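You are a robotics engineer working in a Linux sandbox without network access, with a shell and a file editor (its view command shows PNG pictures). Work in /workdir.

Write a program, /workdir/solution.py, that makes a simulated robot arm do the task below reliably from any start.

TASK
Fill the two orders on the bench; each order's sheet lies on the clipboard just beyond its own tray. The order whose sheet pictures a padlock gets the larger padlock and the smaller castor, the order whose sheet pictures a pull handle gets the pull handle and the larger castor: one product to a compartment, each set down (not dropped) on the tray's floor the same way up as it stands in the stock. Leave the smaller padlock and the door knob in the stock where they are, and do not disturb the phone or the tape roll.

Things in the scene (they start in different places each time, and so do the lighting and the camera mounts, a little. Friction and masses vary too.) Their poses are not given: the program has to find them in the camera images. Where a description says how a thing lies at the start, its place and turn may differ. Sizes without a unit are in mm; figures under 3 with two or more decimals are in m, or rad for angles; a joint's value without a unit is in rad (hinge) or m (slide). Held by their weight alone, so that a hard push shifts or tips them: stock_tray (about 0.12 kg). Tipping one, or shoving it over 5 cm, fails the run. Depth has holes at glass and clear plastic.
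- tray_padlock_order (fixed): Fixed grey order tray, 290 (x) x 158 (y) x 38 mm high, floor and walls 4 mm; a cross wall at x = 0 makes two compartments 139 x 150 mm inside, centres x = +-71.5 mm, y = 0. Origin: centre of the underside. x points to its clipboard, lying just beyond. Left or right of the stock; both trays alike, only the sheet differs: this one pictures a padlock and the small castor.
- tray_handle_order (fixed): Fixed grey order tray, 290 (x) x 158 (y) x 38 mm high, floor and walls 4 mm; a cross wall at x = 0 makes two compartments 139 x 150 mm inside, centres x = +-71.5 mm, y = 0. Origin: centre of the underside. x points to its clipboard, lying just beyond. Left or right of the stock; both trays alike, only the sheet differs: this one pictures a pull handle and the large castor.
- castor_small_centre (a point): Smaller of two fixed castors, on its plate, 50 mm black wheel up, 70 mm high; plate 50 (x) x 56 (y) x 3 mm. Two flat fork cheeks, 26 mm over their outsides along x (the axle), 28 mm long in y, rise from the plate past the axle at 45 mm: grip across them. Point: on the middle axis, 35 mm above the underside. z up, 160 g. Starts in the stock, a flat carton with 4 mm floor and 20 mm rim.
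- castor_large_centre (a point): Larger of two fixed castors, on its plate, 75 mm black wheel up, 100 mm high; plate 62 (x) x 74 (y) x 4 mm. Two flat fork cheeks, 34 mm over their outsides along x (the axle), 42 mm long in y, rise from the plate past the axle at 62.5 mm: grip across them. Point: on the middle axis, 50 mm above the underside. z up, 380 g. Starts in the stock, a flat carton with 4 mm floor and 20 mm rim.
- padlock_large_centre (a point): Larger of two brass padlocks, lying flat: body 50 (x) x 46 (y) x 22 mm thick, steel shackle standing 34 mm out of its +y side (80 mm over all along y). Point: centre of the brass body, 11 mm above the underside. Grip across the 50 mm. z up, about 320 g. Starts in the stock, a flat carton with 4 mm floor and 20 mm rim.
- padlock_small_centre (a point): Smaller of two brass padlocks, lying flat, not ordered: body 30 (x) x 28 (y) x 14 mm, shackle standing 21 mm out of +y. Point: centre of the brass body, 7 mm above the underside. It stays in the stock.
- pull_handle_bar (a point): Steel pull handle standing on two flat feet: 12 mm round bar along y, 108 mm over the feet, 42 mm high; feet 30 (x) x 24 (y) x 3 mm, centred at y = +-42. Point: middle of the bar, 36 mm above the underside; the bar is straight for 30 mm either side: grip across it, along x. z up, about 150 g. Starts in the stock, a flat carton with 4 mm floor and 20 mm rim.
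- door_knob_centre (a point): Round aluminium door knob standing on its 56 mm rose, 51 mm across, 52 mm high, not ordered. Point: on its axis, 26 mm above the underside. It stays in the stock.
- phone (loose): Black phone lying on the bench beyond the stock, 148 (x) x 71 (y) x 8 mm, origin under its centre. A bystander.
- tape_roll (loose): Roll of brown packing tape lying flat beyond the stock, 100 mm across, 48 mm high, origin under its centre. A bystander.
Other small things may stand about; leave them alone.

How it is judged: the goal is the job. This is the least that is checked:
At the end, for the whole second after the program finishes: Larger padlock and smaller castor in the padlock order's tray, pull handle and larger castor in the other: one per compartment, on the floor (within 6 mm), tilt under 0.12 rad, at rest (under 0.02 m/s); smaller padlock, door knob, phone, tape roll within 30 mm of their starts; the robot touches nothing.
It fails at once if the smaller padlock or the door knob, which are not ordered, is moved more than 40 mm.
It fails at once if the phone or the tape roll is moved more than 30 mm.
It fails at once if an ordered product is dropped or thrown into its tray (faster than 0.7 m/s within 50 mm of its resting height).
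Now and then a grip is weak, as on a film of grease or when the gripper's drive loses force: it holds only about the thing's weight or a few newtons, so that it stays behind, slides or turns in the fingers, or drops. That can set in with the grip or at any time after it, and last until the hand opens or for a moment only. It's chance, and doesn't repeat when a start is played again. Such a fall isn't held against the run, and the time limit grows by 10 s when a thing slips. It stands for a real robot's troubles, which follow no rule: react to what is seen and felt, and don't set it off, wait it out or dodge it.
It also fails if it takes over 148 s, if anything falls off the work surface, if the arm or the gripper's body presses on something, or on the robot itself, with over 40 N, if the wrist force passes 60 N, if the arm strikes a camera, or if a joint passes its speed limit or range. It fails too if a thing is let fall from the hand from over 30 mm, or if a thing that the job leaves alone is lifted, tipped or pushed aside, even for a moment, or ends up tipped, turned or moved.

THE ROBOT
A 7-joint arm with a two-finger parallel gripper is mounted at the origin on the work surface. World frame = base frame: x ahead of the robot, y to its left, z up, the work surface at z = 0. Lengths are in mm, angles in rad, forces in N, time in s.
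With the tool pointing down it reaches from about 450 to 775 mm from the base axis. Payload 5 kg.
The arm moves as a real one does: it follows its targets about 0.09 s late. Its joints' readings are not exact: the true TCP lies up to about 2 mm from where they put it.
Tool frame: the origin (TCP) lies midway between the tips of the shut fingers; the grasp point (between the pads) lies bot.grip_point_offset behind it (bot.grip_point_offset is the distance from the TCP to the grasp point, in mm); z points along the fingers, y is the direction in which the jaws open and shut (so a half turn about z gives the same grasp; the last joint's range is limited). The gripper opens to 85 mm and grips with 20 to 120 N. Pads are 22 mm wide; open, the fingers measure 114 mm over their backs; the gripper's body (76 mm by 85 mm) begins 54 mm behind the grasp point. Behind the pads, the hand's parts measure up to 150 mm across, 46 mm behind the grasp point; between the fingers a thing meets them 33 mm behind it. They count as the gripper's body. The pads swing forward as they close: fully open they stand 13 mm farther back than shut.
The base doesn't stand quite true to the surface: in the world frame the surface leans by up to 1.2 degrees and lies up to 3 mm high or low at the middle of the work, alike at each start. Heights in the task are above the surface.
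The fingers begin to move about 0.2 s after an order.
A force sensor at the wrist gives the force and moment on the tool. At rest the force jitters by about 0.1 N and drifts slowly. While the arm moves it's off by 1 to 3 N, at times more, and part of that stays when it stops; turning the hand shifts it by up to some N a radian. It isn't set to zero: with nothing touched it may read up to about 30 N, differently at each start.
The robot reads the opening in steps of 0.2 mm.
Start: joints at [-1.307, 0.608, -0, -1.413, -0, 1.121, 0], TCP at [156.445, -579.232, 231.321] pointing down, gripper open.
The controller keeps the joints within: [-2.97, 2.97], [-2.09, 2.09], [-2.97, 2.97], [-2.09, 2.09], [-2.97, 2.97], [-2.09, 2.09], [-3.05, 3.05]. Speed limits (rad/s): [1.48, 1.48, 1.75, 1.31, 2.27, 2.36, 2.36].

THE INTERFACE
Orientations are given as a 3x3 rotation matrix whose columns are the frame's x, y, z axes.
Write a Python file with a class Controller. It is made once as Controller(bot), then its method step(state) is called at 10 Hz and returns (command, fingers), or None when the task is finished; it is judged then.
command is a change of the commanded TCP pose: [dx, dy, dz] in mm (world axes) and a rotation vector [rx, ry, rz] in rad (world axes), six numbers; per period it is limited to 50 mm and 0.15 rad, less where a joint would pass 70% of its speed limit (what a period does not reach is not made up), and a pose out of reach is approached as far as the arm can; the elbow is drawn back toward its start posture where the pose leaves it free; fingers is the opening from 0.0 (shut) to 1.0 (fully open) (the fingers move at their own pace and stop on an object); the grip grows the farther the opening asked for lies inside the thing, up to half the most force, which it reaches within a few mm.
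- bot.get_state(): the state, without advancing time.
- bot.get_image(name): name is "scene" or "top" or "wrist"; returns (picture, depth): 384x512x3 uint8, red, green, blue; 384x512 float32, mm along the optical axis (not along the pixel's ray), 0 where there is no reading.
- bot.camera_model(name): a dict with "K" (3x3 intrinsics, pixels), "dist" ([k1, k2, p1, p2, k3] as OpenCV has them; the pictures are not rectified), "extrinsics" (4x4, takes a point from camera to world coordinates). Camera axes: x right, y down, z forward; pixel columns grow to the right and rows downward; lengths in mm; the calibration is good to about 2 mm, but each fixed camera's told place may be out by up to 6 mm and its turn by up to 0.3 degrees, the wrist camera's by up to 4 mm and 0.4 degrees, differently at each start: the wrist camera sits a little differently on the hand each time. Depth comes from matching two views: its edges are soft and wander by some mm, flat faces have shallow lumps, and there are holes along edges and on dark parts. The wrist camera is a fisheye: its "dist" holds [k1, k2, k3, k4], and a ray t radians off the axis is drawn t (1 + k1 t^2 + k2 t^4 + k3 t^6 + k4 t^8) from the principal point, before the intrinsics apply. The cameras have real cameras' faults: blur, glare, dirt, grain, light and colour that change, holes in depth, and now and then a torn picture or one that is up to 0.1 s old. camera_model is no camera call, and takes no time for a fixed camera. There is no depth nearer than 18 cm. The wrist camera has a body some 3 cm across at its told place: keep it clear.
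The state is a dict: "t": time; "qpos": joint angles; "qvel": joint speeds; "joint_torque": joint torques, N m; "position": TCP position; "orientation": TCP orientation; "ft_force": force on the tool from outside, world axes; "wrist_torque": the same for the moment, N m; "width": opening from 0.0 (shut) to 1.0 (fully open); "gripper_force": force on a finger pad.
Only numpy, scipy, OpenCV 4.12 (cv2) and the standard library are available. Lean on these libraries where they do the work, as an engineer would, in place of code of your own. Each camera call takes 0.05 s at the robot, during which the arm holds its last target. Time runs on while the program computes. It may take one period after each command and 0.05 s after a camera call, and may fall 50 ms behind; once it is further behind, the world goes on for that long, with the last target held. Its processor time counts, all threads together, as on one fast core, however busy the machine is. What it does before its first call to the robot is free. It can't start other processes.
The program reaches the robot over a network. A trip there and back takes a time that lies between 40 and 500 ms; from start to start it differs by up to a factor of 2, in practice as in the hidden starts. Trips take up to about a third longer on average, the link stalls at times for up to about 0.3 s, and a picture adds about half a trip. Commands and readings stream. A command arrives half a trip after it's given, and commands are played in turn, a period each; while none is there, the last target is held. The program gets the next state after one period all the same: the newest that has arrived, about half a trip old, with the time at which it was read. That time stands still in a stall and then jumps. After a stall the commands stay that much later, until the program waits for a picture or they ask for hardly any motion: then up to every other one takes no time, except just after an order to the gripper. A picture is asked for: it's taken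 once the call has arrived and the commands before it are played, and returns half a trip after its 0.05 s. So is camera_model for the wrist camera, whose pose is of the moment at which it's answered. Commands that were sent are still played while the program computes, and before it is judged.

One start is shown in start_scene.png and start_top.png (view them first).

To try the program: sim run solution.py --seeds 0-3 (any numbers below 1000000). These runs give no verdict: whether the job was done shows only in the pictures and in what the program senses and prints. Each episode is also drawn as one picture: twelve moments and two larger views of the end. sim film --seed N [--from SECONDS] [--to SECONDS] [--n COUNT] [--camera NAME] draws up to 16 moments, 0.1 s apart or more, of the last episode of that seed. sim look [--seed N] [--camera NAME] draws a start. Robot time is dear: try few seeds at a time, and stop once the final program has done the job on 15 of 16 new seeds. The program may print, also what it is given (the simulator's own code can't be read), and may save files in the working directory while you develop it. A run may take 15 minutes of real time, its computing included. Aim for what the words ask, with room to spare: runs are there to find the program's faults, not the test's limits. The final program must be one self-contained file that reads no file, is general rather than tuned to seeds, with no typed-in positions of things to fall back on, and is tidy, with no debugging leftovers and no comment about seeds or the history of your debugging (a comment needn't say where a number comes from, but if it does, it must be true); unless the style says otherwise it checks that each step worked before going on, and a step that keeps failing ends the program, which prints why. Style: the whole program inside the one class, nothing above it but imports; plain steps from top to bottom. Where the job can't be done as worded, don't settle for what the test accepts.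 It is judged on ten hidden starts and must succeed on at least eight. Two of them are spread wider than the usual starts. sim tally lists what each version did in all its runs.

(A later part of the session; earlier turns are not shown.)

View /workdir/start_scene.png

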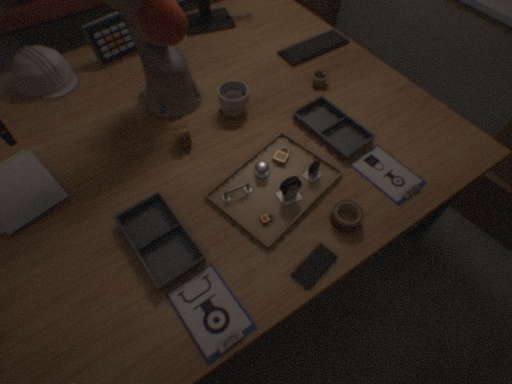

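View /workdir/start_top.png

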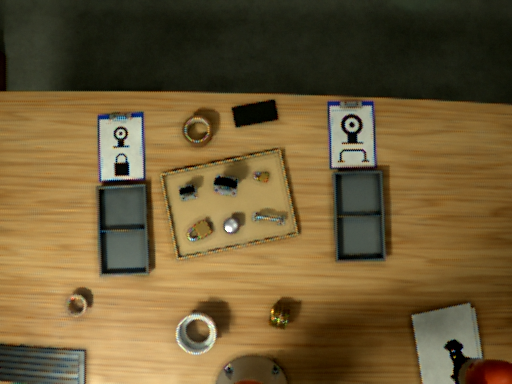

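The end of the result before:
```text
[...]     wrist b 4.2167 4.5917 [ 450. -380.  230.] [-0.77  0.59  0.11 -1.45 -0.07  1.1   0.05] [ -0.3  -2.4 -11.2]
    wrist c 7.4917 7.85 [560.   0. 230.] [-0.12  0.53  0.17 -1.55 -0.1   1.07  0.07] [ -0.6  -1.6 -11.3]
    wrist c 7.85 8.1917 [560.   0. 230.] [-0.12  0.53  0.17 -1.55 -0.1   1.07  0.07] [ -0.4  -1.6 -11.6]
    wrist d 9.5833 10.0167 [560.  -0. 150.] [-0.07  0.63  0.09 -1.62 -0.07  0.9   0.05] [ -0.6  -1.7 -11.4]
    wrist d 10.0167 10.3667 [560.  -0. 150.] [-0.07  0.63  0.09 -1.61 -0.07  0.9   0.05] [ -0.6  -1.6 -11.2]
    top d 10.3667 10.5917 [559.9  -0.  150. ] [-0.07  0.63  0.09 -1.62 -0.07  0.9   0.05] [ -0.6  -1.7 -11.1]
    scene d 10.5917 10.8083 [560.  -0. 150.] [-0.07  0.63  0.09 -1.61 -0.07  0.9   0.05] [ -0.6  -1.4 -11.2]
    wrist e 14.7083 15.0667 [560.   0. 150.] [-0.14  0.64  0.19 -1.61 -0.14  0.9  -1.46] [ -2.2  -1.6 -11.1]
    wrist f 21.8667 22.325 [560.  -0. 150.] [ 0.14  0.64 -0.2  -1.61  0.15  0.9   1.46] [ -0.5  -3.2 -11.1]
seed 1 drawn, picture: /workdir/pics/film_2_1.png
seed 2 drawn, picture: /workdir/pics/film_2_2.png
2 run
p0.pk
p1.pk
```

```bash
cd /workdir; cat > v.py <<'E'
import pickle,cv2,numpy as np
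def cloud(r):
    m=r['m'];d=r['d'];u,v=np.meshgrid(np.arange(512.),np.arange(384.));p=np.stack([u,v],-1).reshape(-1,1,2)
    n=cv2.fisheye.undistortPoints(p,m['K'],m['dist']) if r['n']=='wrist' else cv2.undistortPoints(p,m['K'],m['dist'])
    P=np.c_[n[:,0],np.ones(len(n))]*d.reshape(-1,1);E=m['extrinsics']
    return (P@E[:3,:3].T+E[:3,3]).reshape(384,512,3)
def hv(r,lo=-15,hi=75):
    z=cloud(r)[...,2];c=cv2.applyColorMap(np.uint8(np.clip((z-lo)/(hi-lo),0,1)*255),cv2.COLORMAP_TURBO);c[r['d']==0]=0;return c
if __name__=='__main__':
  for k in (0,1):
    D=pickle.load(open(f'd/p{k}.pk','rb'))
    S=[D[i] for i in (0,4,7,9,13,14)]
    cv2.imwrite(f'm{k}.png',np.vstack([np.hstack([f(r) for r in S[j:j+3]]) for j in (0,3) for f in (lambda r:r['im'][...,::-1],hv)]))
    for r in D:
      if r['n']=='wrist':
        E=r['m']['extrinsics'];R=r['st']['orientation'];print((R.T@(E[:3,3]-r['st']['position'])).round(2),(R.T@E[:3,:3]).round(4).ravel())
E
python3 v.py
```

View /workdir/m0.png

View /workdir/m1.png

View /workdir/pics/film_2_1.png

```text
[  65.63    1.94 -142.01] [-4.000e-04 -9.645e-01 -2.643e-01  1.000e+00 -4.000e-04  0.000e+00
 -1.000e-04 -2.643e-01  9.645e-01]
[  65.65    1.95 -142.01] [-4.000e-04 -9.645e-01 -2.642e-01  1.000e+00 -4.000e-04 -0.000e+00
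 -1.000e-04 -2.642e-01  9.645e-01]
[  65.65    1.93 -142.  ] [-3.000e-04 -9.645e-01 -2.643e-01  1.000e+00 -3.000e-04  0.000e+00
 -1.000e-04 -2.643e-01  9.645e-01]
[  65.64    1.95 -141.98] [-3.000e-04 -9.644e-01 -2.643e-01  1.000e+00 -4.000e-04  1.000e-04
 -2.000e-04 -2.643e-01  9.644e-01]
[  65.63    1.95 -141.99] [-3.000e-04 -9.644e-01 -2.643e-01  1.000e+00 -3.000e-04  0.000e+00
 -1.000e-04 -2.643e-01  9.644e-01]
[  65.66    1.97 -142.04] [-4.000e-04 -9.645e-01 -2.642e-01  1.000e+00 -5.000e-04  0.000e+00
 -1.000e-04 -2.642e-01  9.645e-01]
[  65.59    1.94 -142.01] [-4.000e-04 -9.644e-01 -2.643e-01  1.000e+00 -4.000e-04 -0.000e+00
 -1.000e-04 -2.643e-01  9.644e-01]
[  65.65    1.93 -142.04] [-3.000e-04 -9.645e-01 -2.642e-01  1.000e+00 -3.000e-04  0.000e+00
 -1.000e-04 -2.642e-01  9.645e-01]
[  65.64    1.96 -142.01] [-3.000e-04 -9.645e-01 -2.642e-01  1.000e+00 -4.000e-04  0.000e+00
 -1.000e-04 -2.642e-01  9.645e-01]
[  65.63    1.95 -142.02] [-3.000e-04 -9.645e-01 -2.642e-01  1.000e+00 -4.000e-04  0.000e+00
 -1.000e-04 -2.642e-01  9.645e-01]
[  65.62    1.94 -142.  ] [-3.000e-04 -9.644e-01 -2.643e-01  1.000e+00 -3.000e-04  1.000e-04
 -2.000e-04 -2.643e-01  9.644e-01]
[  65.64    2.01 -142.06] [-5.000e-04 -9.645e-01 -2.642e-01  1.000e+00 -5.000e-04  0.000e+00
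 -2.000e-04 -2.642e-01  9.645e-01]
[  65.65    1.93 -142.05] [-3.000e-04 -9.645e-01 -2.642e-01  1.000e+00 -4.000e-04  1.000e-04
 -2.000e-04 -2.642e-01  9.645e-01]
[  65.63    1.93 -142.03] [-3.000e-04 -9.645e-01 -2.642e-01  1.000e+00 -3.000e-04  1.000e-04
 -2.000e-04 -2.642e-01  9.645e-01]
[  65.64    1.93 -142.01] [-3.000e-04 -9.645e-01 -2.642e-01  1.000e+00 -3.000e-04 -0.000e+00
 -1.000e-04 -2.642e-01  9.645e-01]
[  65.64    1.96 -142.01] [-4.000e-04 -9.645e-01 -2.642e-01  1.000e+00 -4.000e-04  1.000e-04
 -2.000e-04 -2.642e-01  9.645e-01]
```

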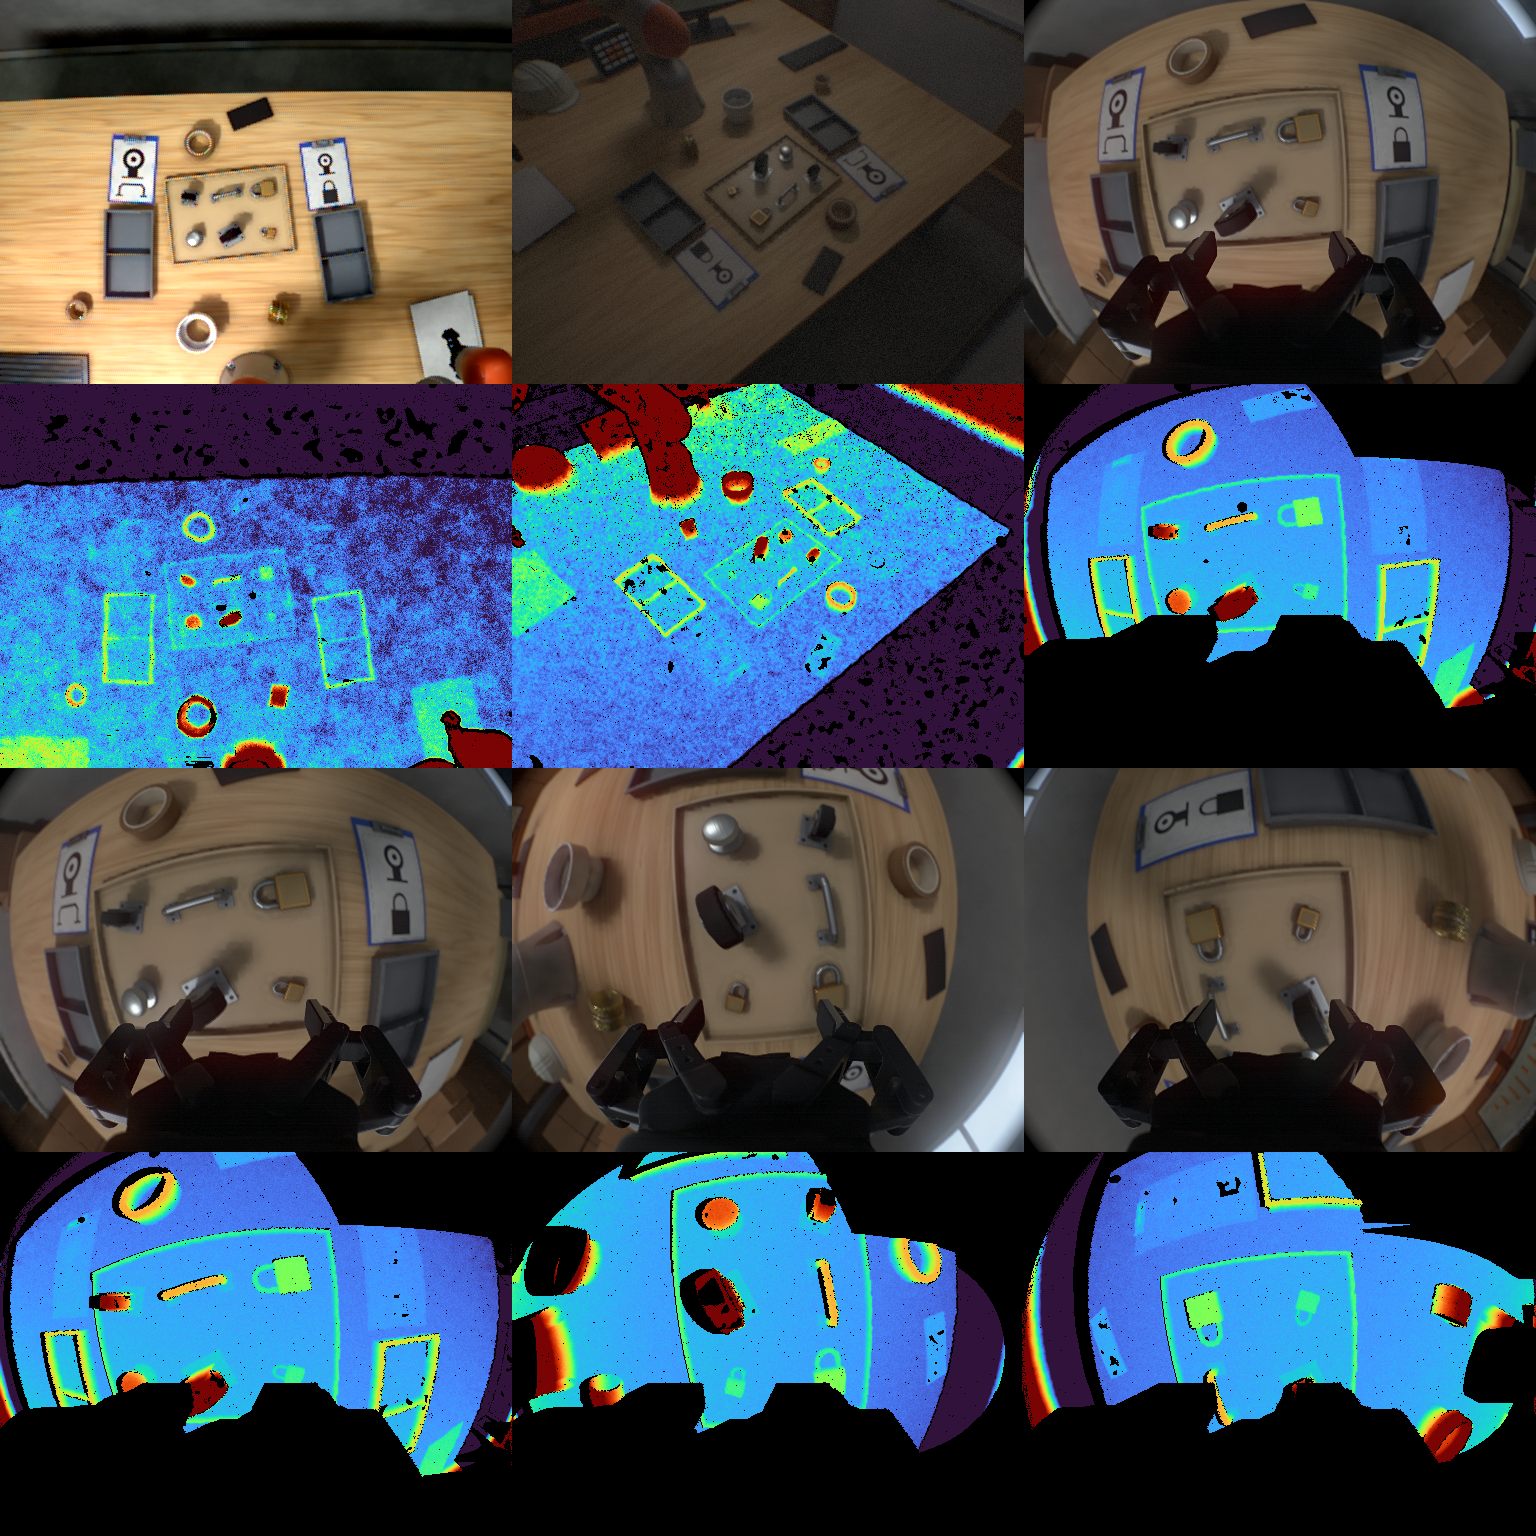

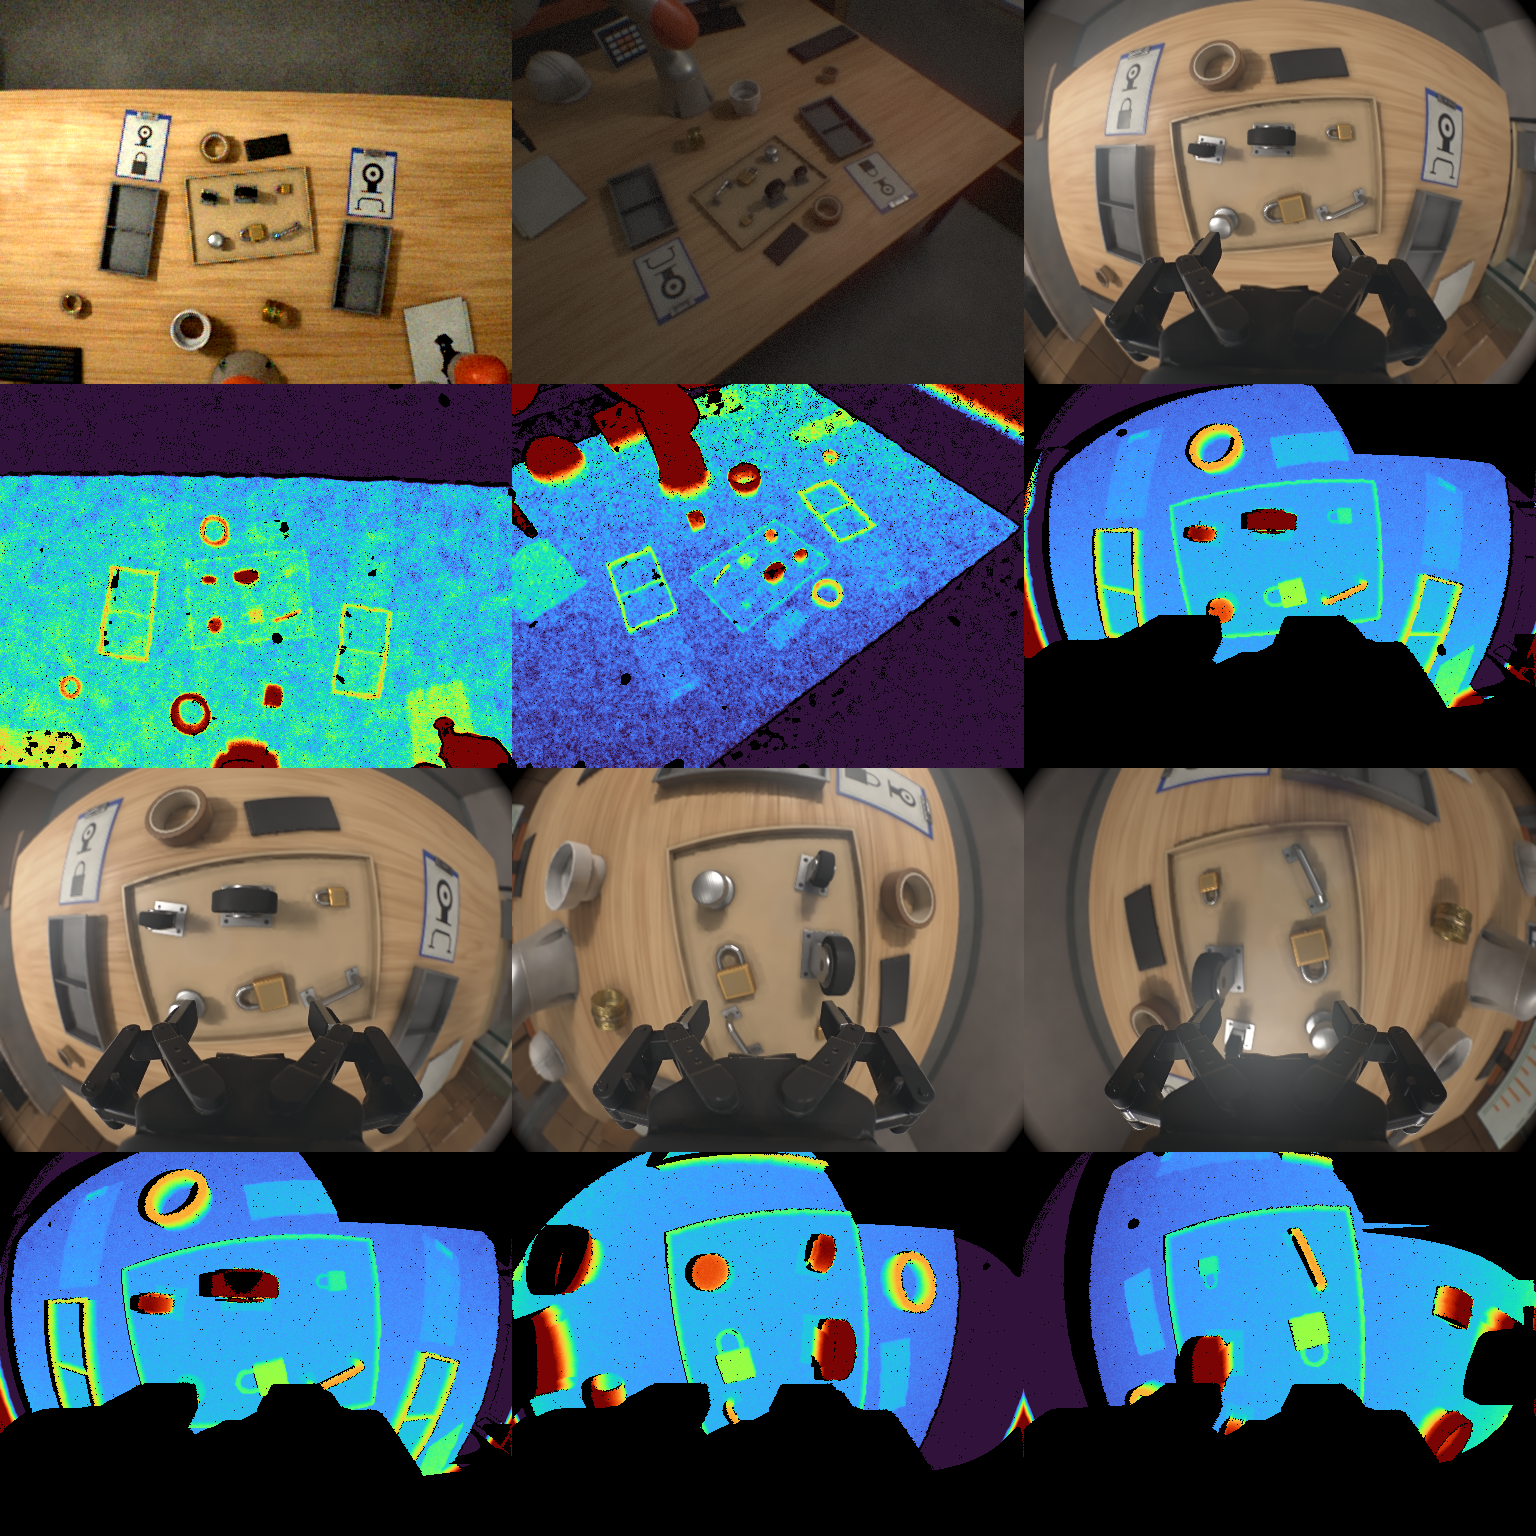

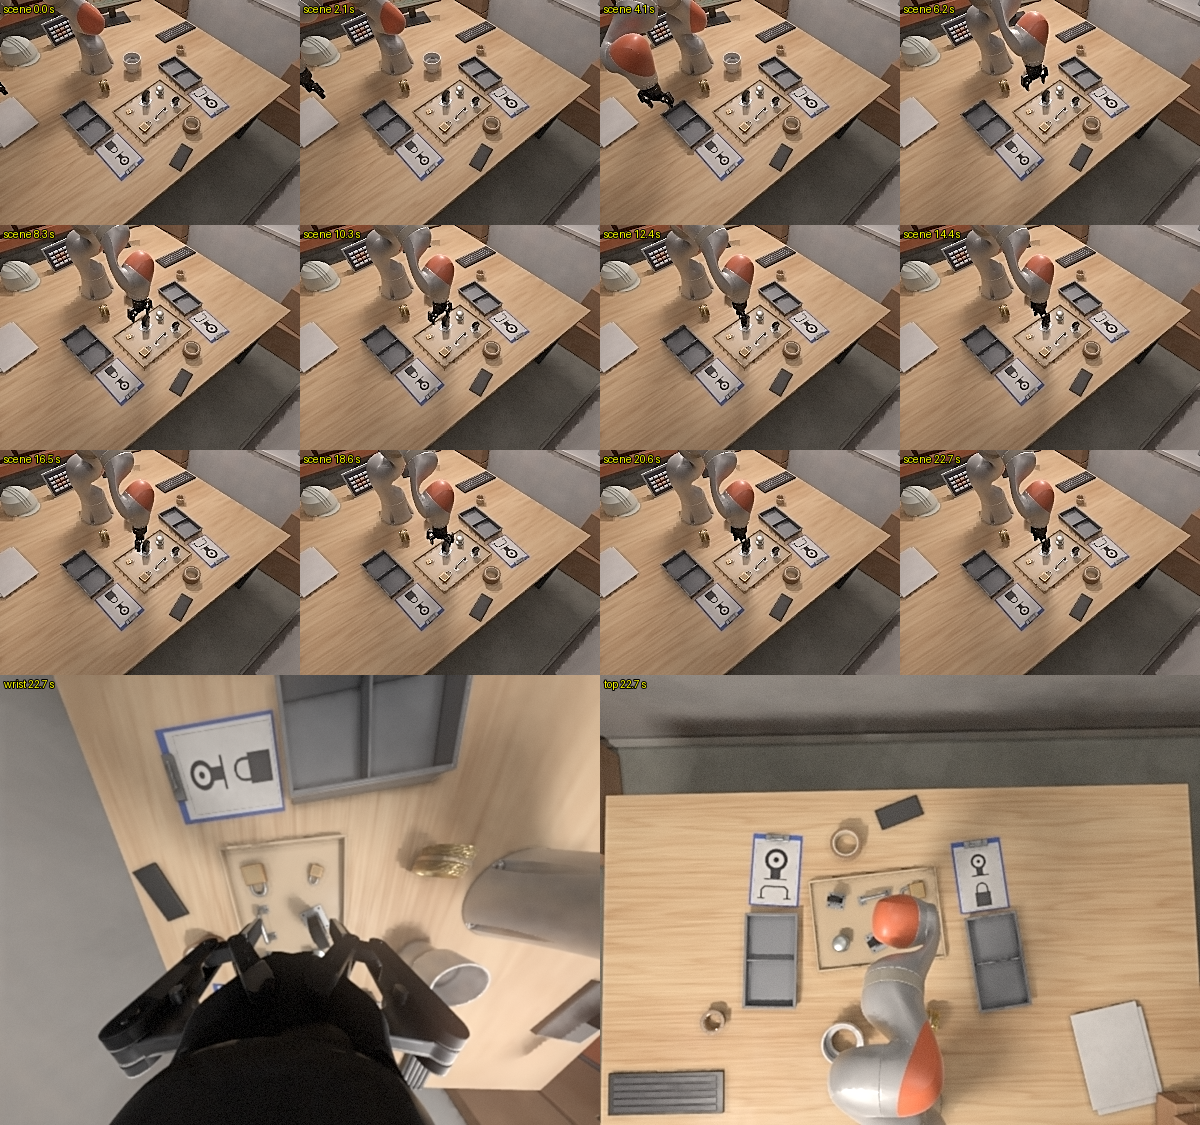

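```bash
cd /workdir; cat > v2.py <<'E'
from v import *
def plane(P):
    P=P[np.abs(P[:,2])<30];k=np.ones(len(P),bool)
    for t in (15,8,4,2,1.5,1.5):
        c=np.linalg.lstsq(np.c_[P[k,:2],np.ones(k.sum())],P[k,2],rcond=None)[0];r=P[:,2]-np.c_[P[:,:2],np.ones(len(P))]@c;k=np.abs(r)<t
    return c,r[k].std()
def ortho(r,x0,x1,y0,y1,s,z=4):
    X,Y=np.meshgrid(np.arange(x1,x0,-s),np.arange(y1,y0,-s),indexing='ij');E=np.linalg.inv(r['m']['extrinsics'])
    P=np.stack([X,Y,0*X+z],-1).reshape(-1,1,3)@E[:3,:3].T+E[:3,3]
    f=cv2.fisheye.projectPoints if r['n']=='wrist' else cv2.projectPoints
    uv=f(P,np.zeros(3),np.zeros(3),r['m']['K'],r['m']['dist'])[0].reshape(*X.shape,2).astype('f4')
    return cv2.remap(r['im'][...,::-1].copy(),uv,None,cv2.INTER_LINEAR)
if __name__=='__main__':
  rows=[]
  for k in (0,1):
    D=pickle.load(open(f'd/p{k}.pk','rb'));row=[]
    for i in (0,1,4,6,7,8,9,13,14):
        r=D[i];P=cloud(r)[r['d']>0];m=(abs(P[:,0]-570)<90)&(abs(P[:,1]-20)<150)
        m2=(abs(P[:,0]-500)<400)&(abs(P[:,1])<600)
        c,s=plane(P[m]);c2,s2=plane(P[m2]);print(k,i,r['n'],c[:2].round(4),(c@[570,0,1]).round(1),s.round(2),c2[:2].round(4),(c2@[570,0,1]).round(1))
        if i in(7,9,13):
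            h=P[:,2]-np.c_[P[:,:2],np.ones(len(P))]@c;im=np.zeros((420,520,3),'u1');o=np.argsort(h)
            col=cv2.applyColorMap(np.uint8(np.clip((h+8)/112,0,1)*255),cv2.COLORMAP_TURBO)[:,0]
            for j in o:
                u,v=int(290-P[j,1]),int(790-P[j,0])
                if 0<=u<520 and 0<=v<420: im[v:v+2,u:u+2]=col[j]
            row.append(im)
    rows.append(np.hstack(row))
    cv2.imwrite(f'o{k}.png',np.vstack([ortho(D[i],250,950,-560,560,1.4) for i in (0,7)]))
  cv2.imwrite('m.png',np.vstack(rows));cv2.imwrite('m0.png',np.hstack([cv2.imread(f'o{k}.png') for k in (0,1)]))
E
python3 v2.py
```

View /workdir/m.png

View /workdir/m0.png

```text
0 0 top [-0.013   0.0049] 3.0 0.85 [-0.012   0.0092] -0.3
0 1 top [0.0008 0.0026] 3.0 0.84 [-0.0124  0.0094] -0.1
0 4 scene [-0.0135  0.0081] 8.0 0.86 [-0.011   0.0068] 4.6
0 6 wrist [-0.0054  0.0036] 6.3 0.8 [-0.0143  0.013 ] 5.9
0 7 wrist [-0.0152  0.0044] 5.1 0.75 [-0.0253  0.0075] 4.1
0 8 wrist [-0.0154  0.0048] 5.1 0.75 [-0.0254  0.0075] 4.2
0 9 wrist [-0.0151  0.0046] 5.2 0.69 [-0.0277  0.0077] 4.8
0 13 wrist [-0.0152  0.0013] 5.3 0.69 [-0.0051  0.0001] 4.6
0 14 wrist [-0.0121  0.0054] 5.2 0.68 [-0.0044  0.0086] 3.8
1 0 top [-0.0129 -0.0075] 16.2 0.86 [-0.0062  0.0028] 13.0
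1 1 top [-0.0225 -0.0046] 16.2 0.87 [-0.0063  0.0029] 12.7
1 4 scene [-0.0046  0.0121] 3.9 0.87 [-0.0116  0.008 ] 0.6
1 6 wrist [-0.0089  0.0044] 5.8 0.74 [-0.0161  0.006 ] 4.2
1 7 wrist [-0.0127  0.0007] 6.2 0.75 [-0.0237  0.0011] 5.3
1 8 wrist [-0.0126  0.0005] 6.2 0.75 [-0.0236  0.001 ] 5.3
1 9 wrist [-0.0134  0.    ] 5.9 0.68 [-0.025  0.001] 5.4
1 13 wrist [-0.0099  0.003 ] 6.0 0.7 [-0.0024 -0.0043] 5.5
1 14 wrist [-0.0166  0.0035] 5.7 0.7 [-0.0088  0.0139] 5.1
```

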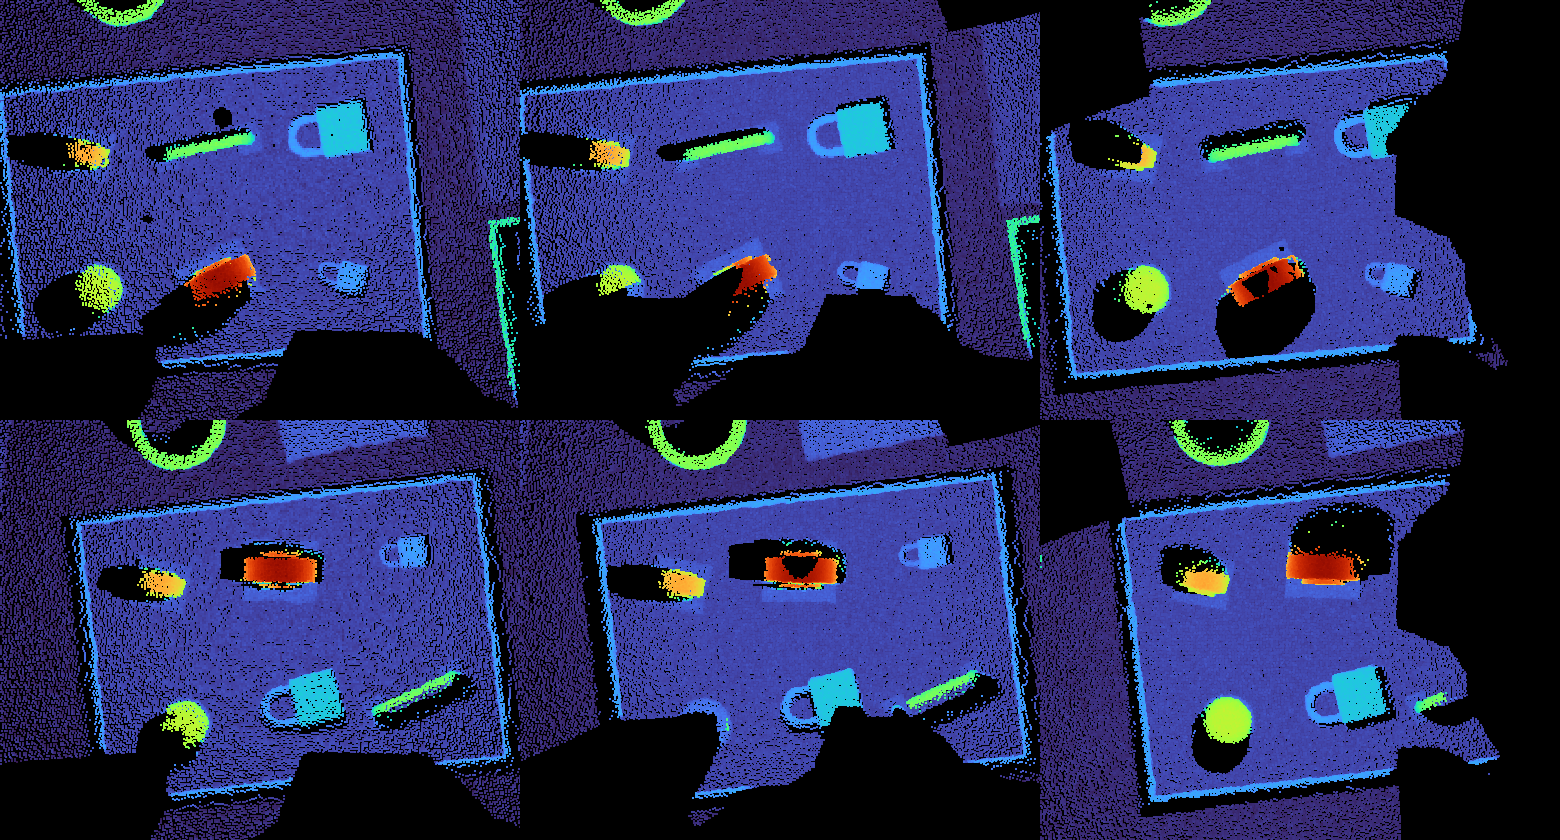

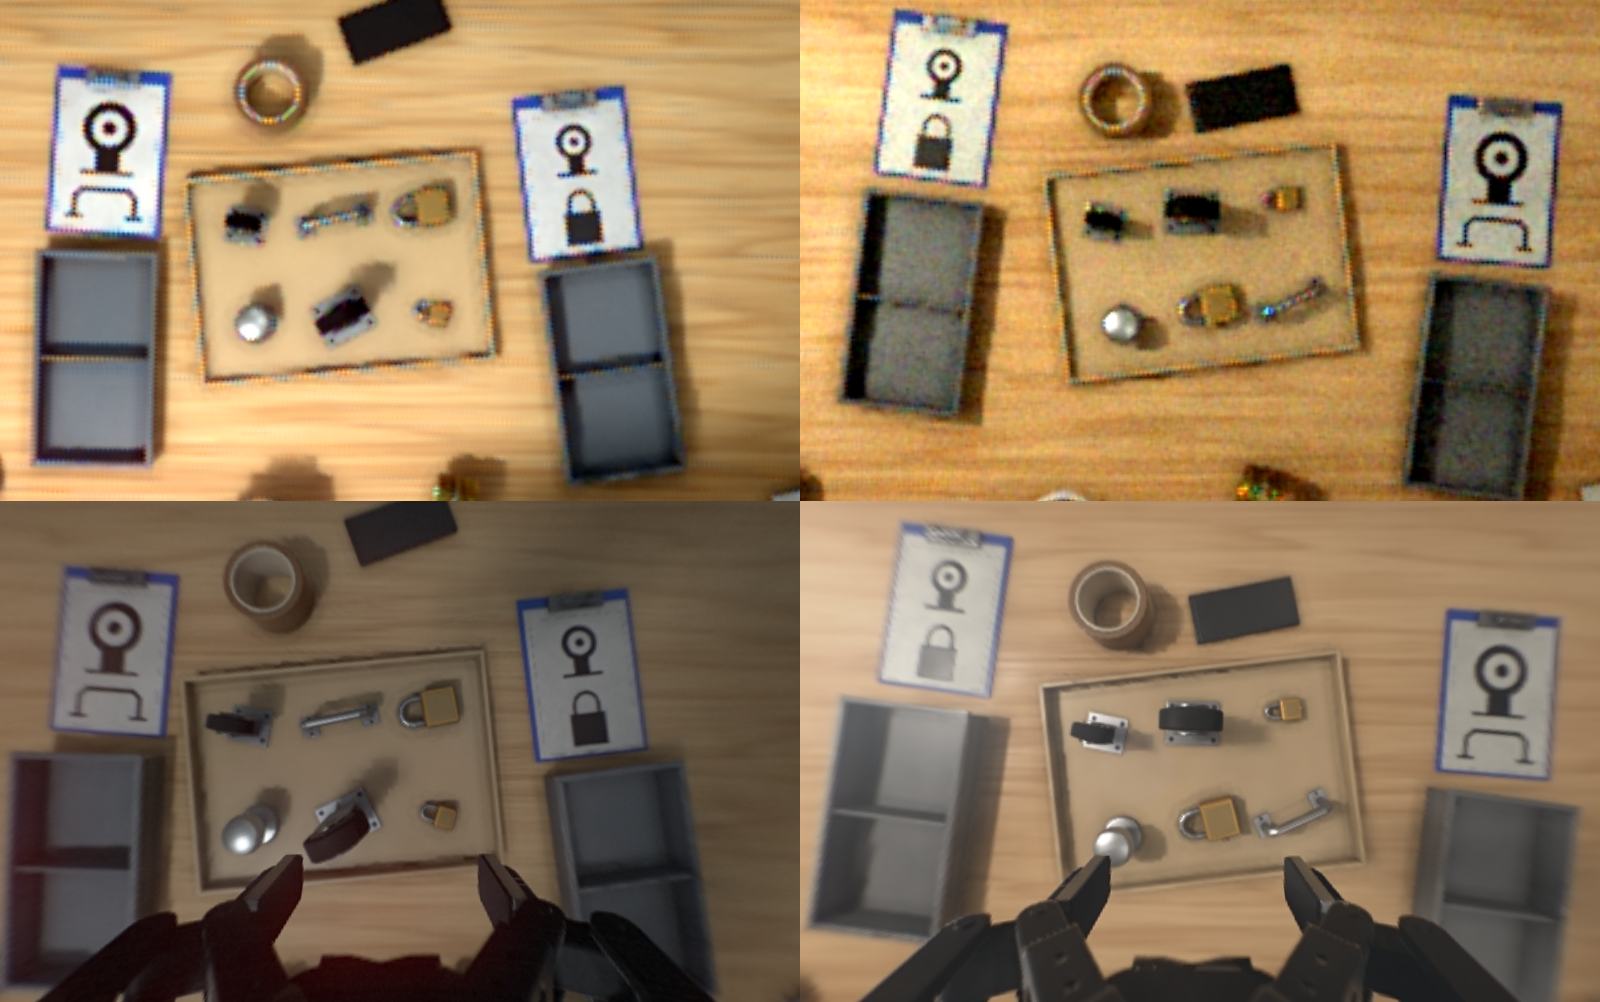

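```bash
cd /workdir; cat > probe2.py <<'E'
import numpy as np, pickle, time, os
from scipy.spatial.transform import Rotation as Rot
class Controller:
    def __init__(s,bot):
        s.bot=bot; s.g=s.run(); s.D=[]; s.f=1.; s.L=[]
    def step(s,st):
        s.st=st
        c=next(s.g,None)
        return c
    def snap(s,n,tag):
        im,d=s.bot.get_image(n); m=s.bot.camera_model(n); st=s.bot.get_state()
        s.D.append(dict(n=n,tag=tag,im=im,d=d,m=m,st=st))
    def pr(s):
        t=s.st;print('%.2f cz %.1f z %.2f F %s w %.1f g %.1f'%(t['t'],s.p[2],t['position'][2],t['ft_force'].round(1),t['width']*85,t['gripper_force']))
    def move(s,p,R,v=30,pr=False):
        p=np.array(p,float); dp=p-s.p; dr=Rot.from_matrix(R@s.R.T).as_rotvec()
        n=int(max(np.linalg.norm(dp)/v,np.linalg.norm(dr)/.12)*1.5)+2
        u=np.linspace(0,1,n+1); u=np.diff(3*u*u-2*u**3)
        for k in u:
            s.p=s.p+dp*k
            yield np.r_[dp*k,dr*k],s.f
            if pr:s.pr()
        s.p=p;s.R=R
        for i in range(6):
            yield np.zeros(6),s.f
            if pr:s.pr()
    def run(s):
        s.p=s.st['position'].copy(); s.R=s.st['orientation'].copy()
        R0=s.R
        rz=lambda a:Rot.from_rotvec([0,0,a]).as_matrix()@np.diag([1,-1,-1.])
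        yield from s.move([450,-440,200],rz(0))
        s.snap('wrist','tray');s.snap('wrist','tray')
        s.f=0
        yield from s.move([510,-425,20],rz(0),pr=True)
        f0=s.st['ft_force'][2]
        for i in range(40):
            s.p[2]-=.7
            yield np.r_[0,0,-.7,0,0,0],s.f
            s.pr()
            if s.st['ft_force'][2]-f0>3:break
        for i in range(10):
            yield np.zeros(6),s.f
            s.pr()
        yield from s.move([510,-425,200],rz(0))
        s.f=1
        for i in range(12):
            yield np.zeros(6),s.f
            s.pr()
        for nm,(x,y) in dict(cl=(515,80),cs=(640,210),h=(645,85),p=(662,-35)).items():
            yield from s.move([x,y-65,170],rz(1.57));s.snap('wrist',nm);s.snap('wrist',nm)
        yield from s.move([x,y+65,170],rz(0))
        yield from s.move([x,y+65,170],rz(-1.57));s.snap('wrist',nm);s.snap('wrist',nm)
        pickle.dump(s.D,open('d/q.pk','wb'))
E
sim run probe2.py --seeds 1
python3 - <<'E'
from v import *
D=pickle.load(open('d/q.pk','rb'))
S=D[::2]
cv2.imwrite('m.png',np.vstack([np.hstack([f(r) for r in S[j:j+3]]) for j in (0,3) for f in (lambda r:r['im'][...,::-1],lambda r:hv(r,-5,110))]))
a,b=D[2]['d'],D[3]['d'];k=(a>0)&(b>0);print(np.median(abs(a-b)[k]),(a>0).sum(),k.sum())
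E
```

View /workdir/m.png

```text
seed 1: ran (28.6 s)
  peaks (forces smoothed over 0.04 s; joint_speed as a share of its limit): {'wrist_N': 54.48, 'joint_speed': 0.52}
  printed:
    3.02 cz 195.8 z 200.03 F [ 2.3 -3.6 -3.4] w 85.0 g 0.0
    3.12 cz 184.3 z 198.41 F [ 2.  -4.  -2.7] w 85.0 g 0.0
    3.23 cz 167.1 z 191.62 F [ 2.6 -3.9 -2.9] w 83.7 g 0.0
    3.33 cz 145.9 z 178.23 F [ 1.8 -3.7 -2.8] w 70.6 g 0.0
    3.42 cz 122.2 z 159.83 F [ 2.9 -3.6 -2.7] w 56.4 g 0.0
    3.52 cz 97.8 z 139.40 F [ 1.  -3.9 -2.7] w 41.1 g 0.0
    3.62 cz 74.1 z 115.98 F [ 2.5 -4.1 -4. ] w 25.5 g 0.0
    3.73 cz 52.9 z 91.81 F [ 2.9 -3.5 -4.1] w 9.8 g 0.0
    3.83 cz 35.7 z 68.85 F [ 2.5 -3.9 -4. ] w 0.0 g 0.0
    3.92 cz 24.2 z 50.26 F [ 1.8 -3.3 -4.7] w 0.0 g 0.0
    4.03 cz 20.0 z 33.06 F [ 1.6 -3.6 -4.4] w 0.0 g 0.0
    4.12 cz 20.0 z 23.56 F [ 2.4 -3.8 -4.5] w 0.0 g 0.0
    4.22 cz 20.0 z 20.22 F [ 2.5 -3.8 -4.2] w 0.0 g 0.0
    4.33 cz 20.0 z 19.99 F [ 2.2 -3.8 -3.5] w 0.0 g 0.0
    4.42 cz 20.0 z 19.97 F [ 2.2 -4.  -3.4] w 0.0 g 0.0
    4.53 cz 20.0 z 20.02 F [ 2.3 -3.7 -3.4] w 0.0 g 0.0
    4.62 cz 20.0 z 20.02 F [ 2.2 -3.9 -3.4] w 0.0 g 0.0
    4.72 cz 19.3 z 20.01 F [ 2.2 -3.8 -3.4] w 0.0 g 0.0
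    4.82 cz 18.6 z 19.87 F [ 2.2 -3.6 -3.4] w 0.0 g 0.0
    4.92 cz 17.9 z 19.21 F [ 2.1 -3.8 -3.5] w 0.0 g 0.0
    5.03 cz 17.2 z 18.50 F [ 2.1 -3.9 -3.3] w 0.0 g 0.0
    5.12 cz 16.5 z 17.79 F [ 2.3 -3.9 -3.1] w 0.0 g 0.0
    5.22 cz 15.8 z 17.10 F [ 2.2 -3.7 -3.2] w 0.0 g 0.0
    5.33 cz 15.1 z 16.41 F [ 2.1 -3.8 -3.1] w 0.0 g 0.0
    5.42 cz 14.4 z 15.67 F [ 2.2 -3.8 -3.4] w 0.0 g 0.0
    5.53 cz 13.7 z 14.98 F [ 2.4 -3.9 -3.2] w 0.0 g 0.0
    5.62 cz 13.0 z 14.35 F [ 2.1 -3.7 -3.2] w 0.0 g 0.0
    5.72 cz 12.3 z 13.63 F [ 2.1 -3.7 -3.3] w 0.0 g 0.0
    5.83 cz 11.6 z 12.87 F [ 2.2 -4.  -3.1] w 0.0 g 0.0
    5.92 cz 10.9 z 12.24 F [ 2.  -3.9 -3.4] w 0.0 g 0.0
    6.02 cz 10.2 z 11.56 F [ 2.1 -3.6 -3.4] w 0.0 g 0.0
    6.12 cz 9.5 z 10.80 F [ 2.3 -3.7 -3.4] w 0.0 g 0.0
    6.22 cz 8.8 z 10.07 F [ 2.2 -3.6 -3.2] w 0.0 g 0.0
    6.33 cz 8.1 z 9.43 F [ 2.1 -3.7 -3.4] w 0.0 g 0.0
    6.42 cz 7.4 z 8.67 F [ 2.3 -3.6 -3.2] w 0.0 g 0.0
    6.52 cz 6.7 z 8.05 F [ 2.  -3.9 -3.3] w 0.0 g 0.0
    6.62 cz 6.0 z 7.30 F [ 2.3 -3.5 -3.2] w 0.0 g 0.0
    6.72 cz 5.3 z 6.67 F [ 2.1 -3.9 -3.3] w 0.0 g 0.0
    6.83 cz 4.6 z 5.90 F [ 2.2 -3.7 -3.1] w 0.0 g 0.0
    6.92 cz 3.9 z 5.19 F [ 2.2 -3.6 -3.3] w 0.0 g 0.0
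    7.03 cz 3.2 z 4.49 F [ 2.2 -3.7 -3.2] w 0.0 g 0.0
    7.12 cz 2.5 z 3.78 F [ 2.3 -3.7 -3.1] w 0.0 g 0.0
    7.22 cz 1.8 z 3.17 F [ 2.3 -3.6 -3.3] w 0.0 g 0.0
    7.33 cz 1.1 z 2.40 F [ 2.2 -3.9 -3.2] w 0.0 g 0.0
    7.42 cz 0.4 z 1.75 F [ 2.  -3.9 -2.9] w 0.0 g 0.3
    7.53 cz -0.3 z 1.45 F [-4.   1.1 21.1] w 0.0 g 12.2
    7.62 cz -0.3 z 1.29 F [-8.8  5.2 39.5] w 0.0 g 21.3
    7.72 cz -0.3 z 1.25 F [-11.5   7.2  48.3] w 0.0 g 25.7
    7.83 cz -0.3 z 1.25 F [-11.6   7.5  48.4] w 0.0 g 25.7
    7.92 cz -0.3 z 1.21 F [-11.8   7.3  48.2] w 0.0 g 25.6
    8.03 cz -0.3 z 1.24 F [-11.9   7.4  48.1] w 0.0 g 25.6
    8.12 cz -0.3 z 1.26 F [-11.5   7.3  48.2] w 0.0 g 25.6
    8.22 cz -0.3 z 1.26 F [-11.9   7.1  48.3] w 0.0 g 25.6
    8.32 cz -0.3 z 1.22 F [-11.7   7.4  48.2] w 0.0 g 25.6
    8.43 cz -0.3 z 1.23 F [-11.8   7.1  48. ] w 0.0 g 25.6
    8.53 cz -0.3 z 1.19 F [-11.7   7.3  48. ] w 0.0 g 25.6
    10.43 cz 200.0 z 200.00 F [ 2.2 -3.7 -3.5] w 0.0 g 0.0
    10.53 cz 200.0 z 200.00 F [ 1.9 -3.8 -3.6] w 0.0 g 0.0
    10.62 cz 200.0 z 199.99 F [ 2.3 -3.6 -3.5] w 0.0 g 0.0
    10.72 cz 200.0 z 200.01 F [ 2.1 -3.9 -3.7] w 13.3 g 0.0
    10.82 cz 200.0 z 199.99 F [ 2.  -3.8 -3.7] w 28.2 g 0.0
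    10.93 cz 200.0 z 199.99 F [ 2.1 -3.9 -3.5] w 43.1 g 0.0
    11.03 cz 200.0 z 200.00 F [ 2.3 -3.7 -3.5] w 57.7 g 0.0
    11.12 cz 200.0 z 200.03 F [ 2.3 -3.8 -3.6] w 71.9 g 0.0
    11.22 cz 200.0 z 200.04 F [ 2.1 -3.9 -3.4] w 84.3 g 0.0
    11.32 cz 200.0 z 200.00 F [ 2.4 -4.  -3.6] w 85.0 g 0.0
    11.43 cz 200.0 z 200.00 F [ 2.4 -3.7 -3.7] w 85.0 g 0.0
    11.53 cz 200.0 z 200.01 F [ 2.1 -3.8 -3.7] w 85.0 g 0.0
seed 1 drawn, picture: /workdir/pics/film_3_1.png
1 run
0.8478699 94584 93091
```

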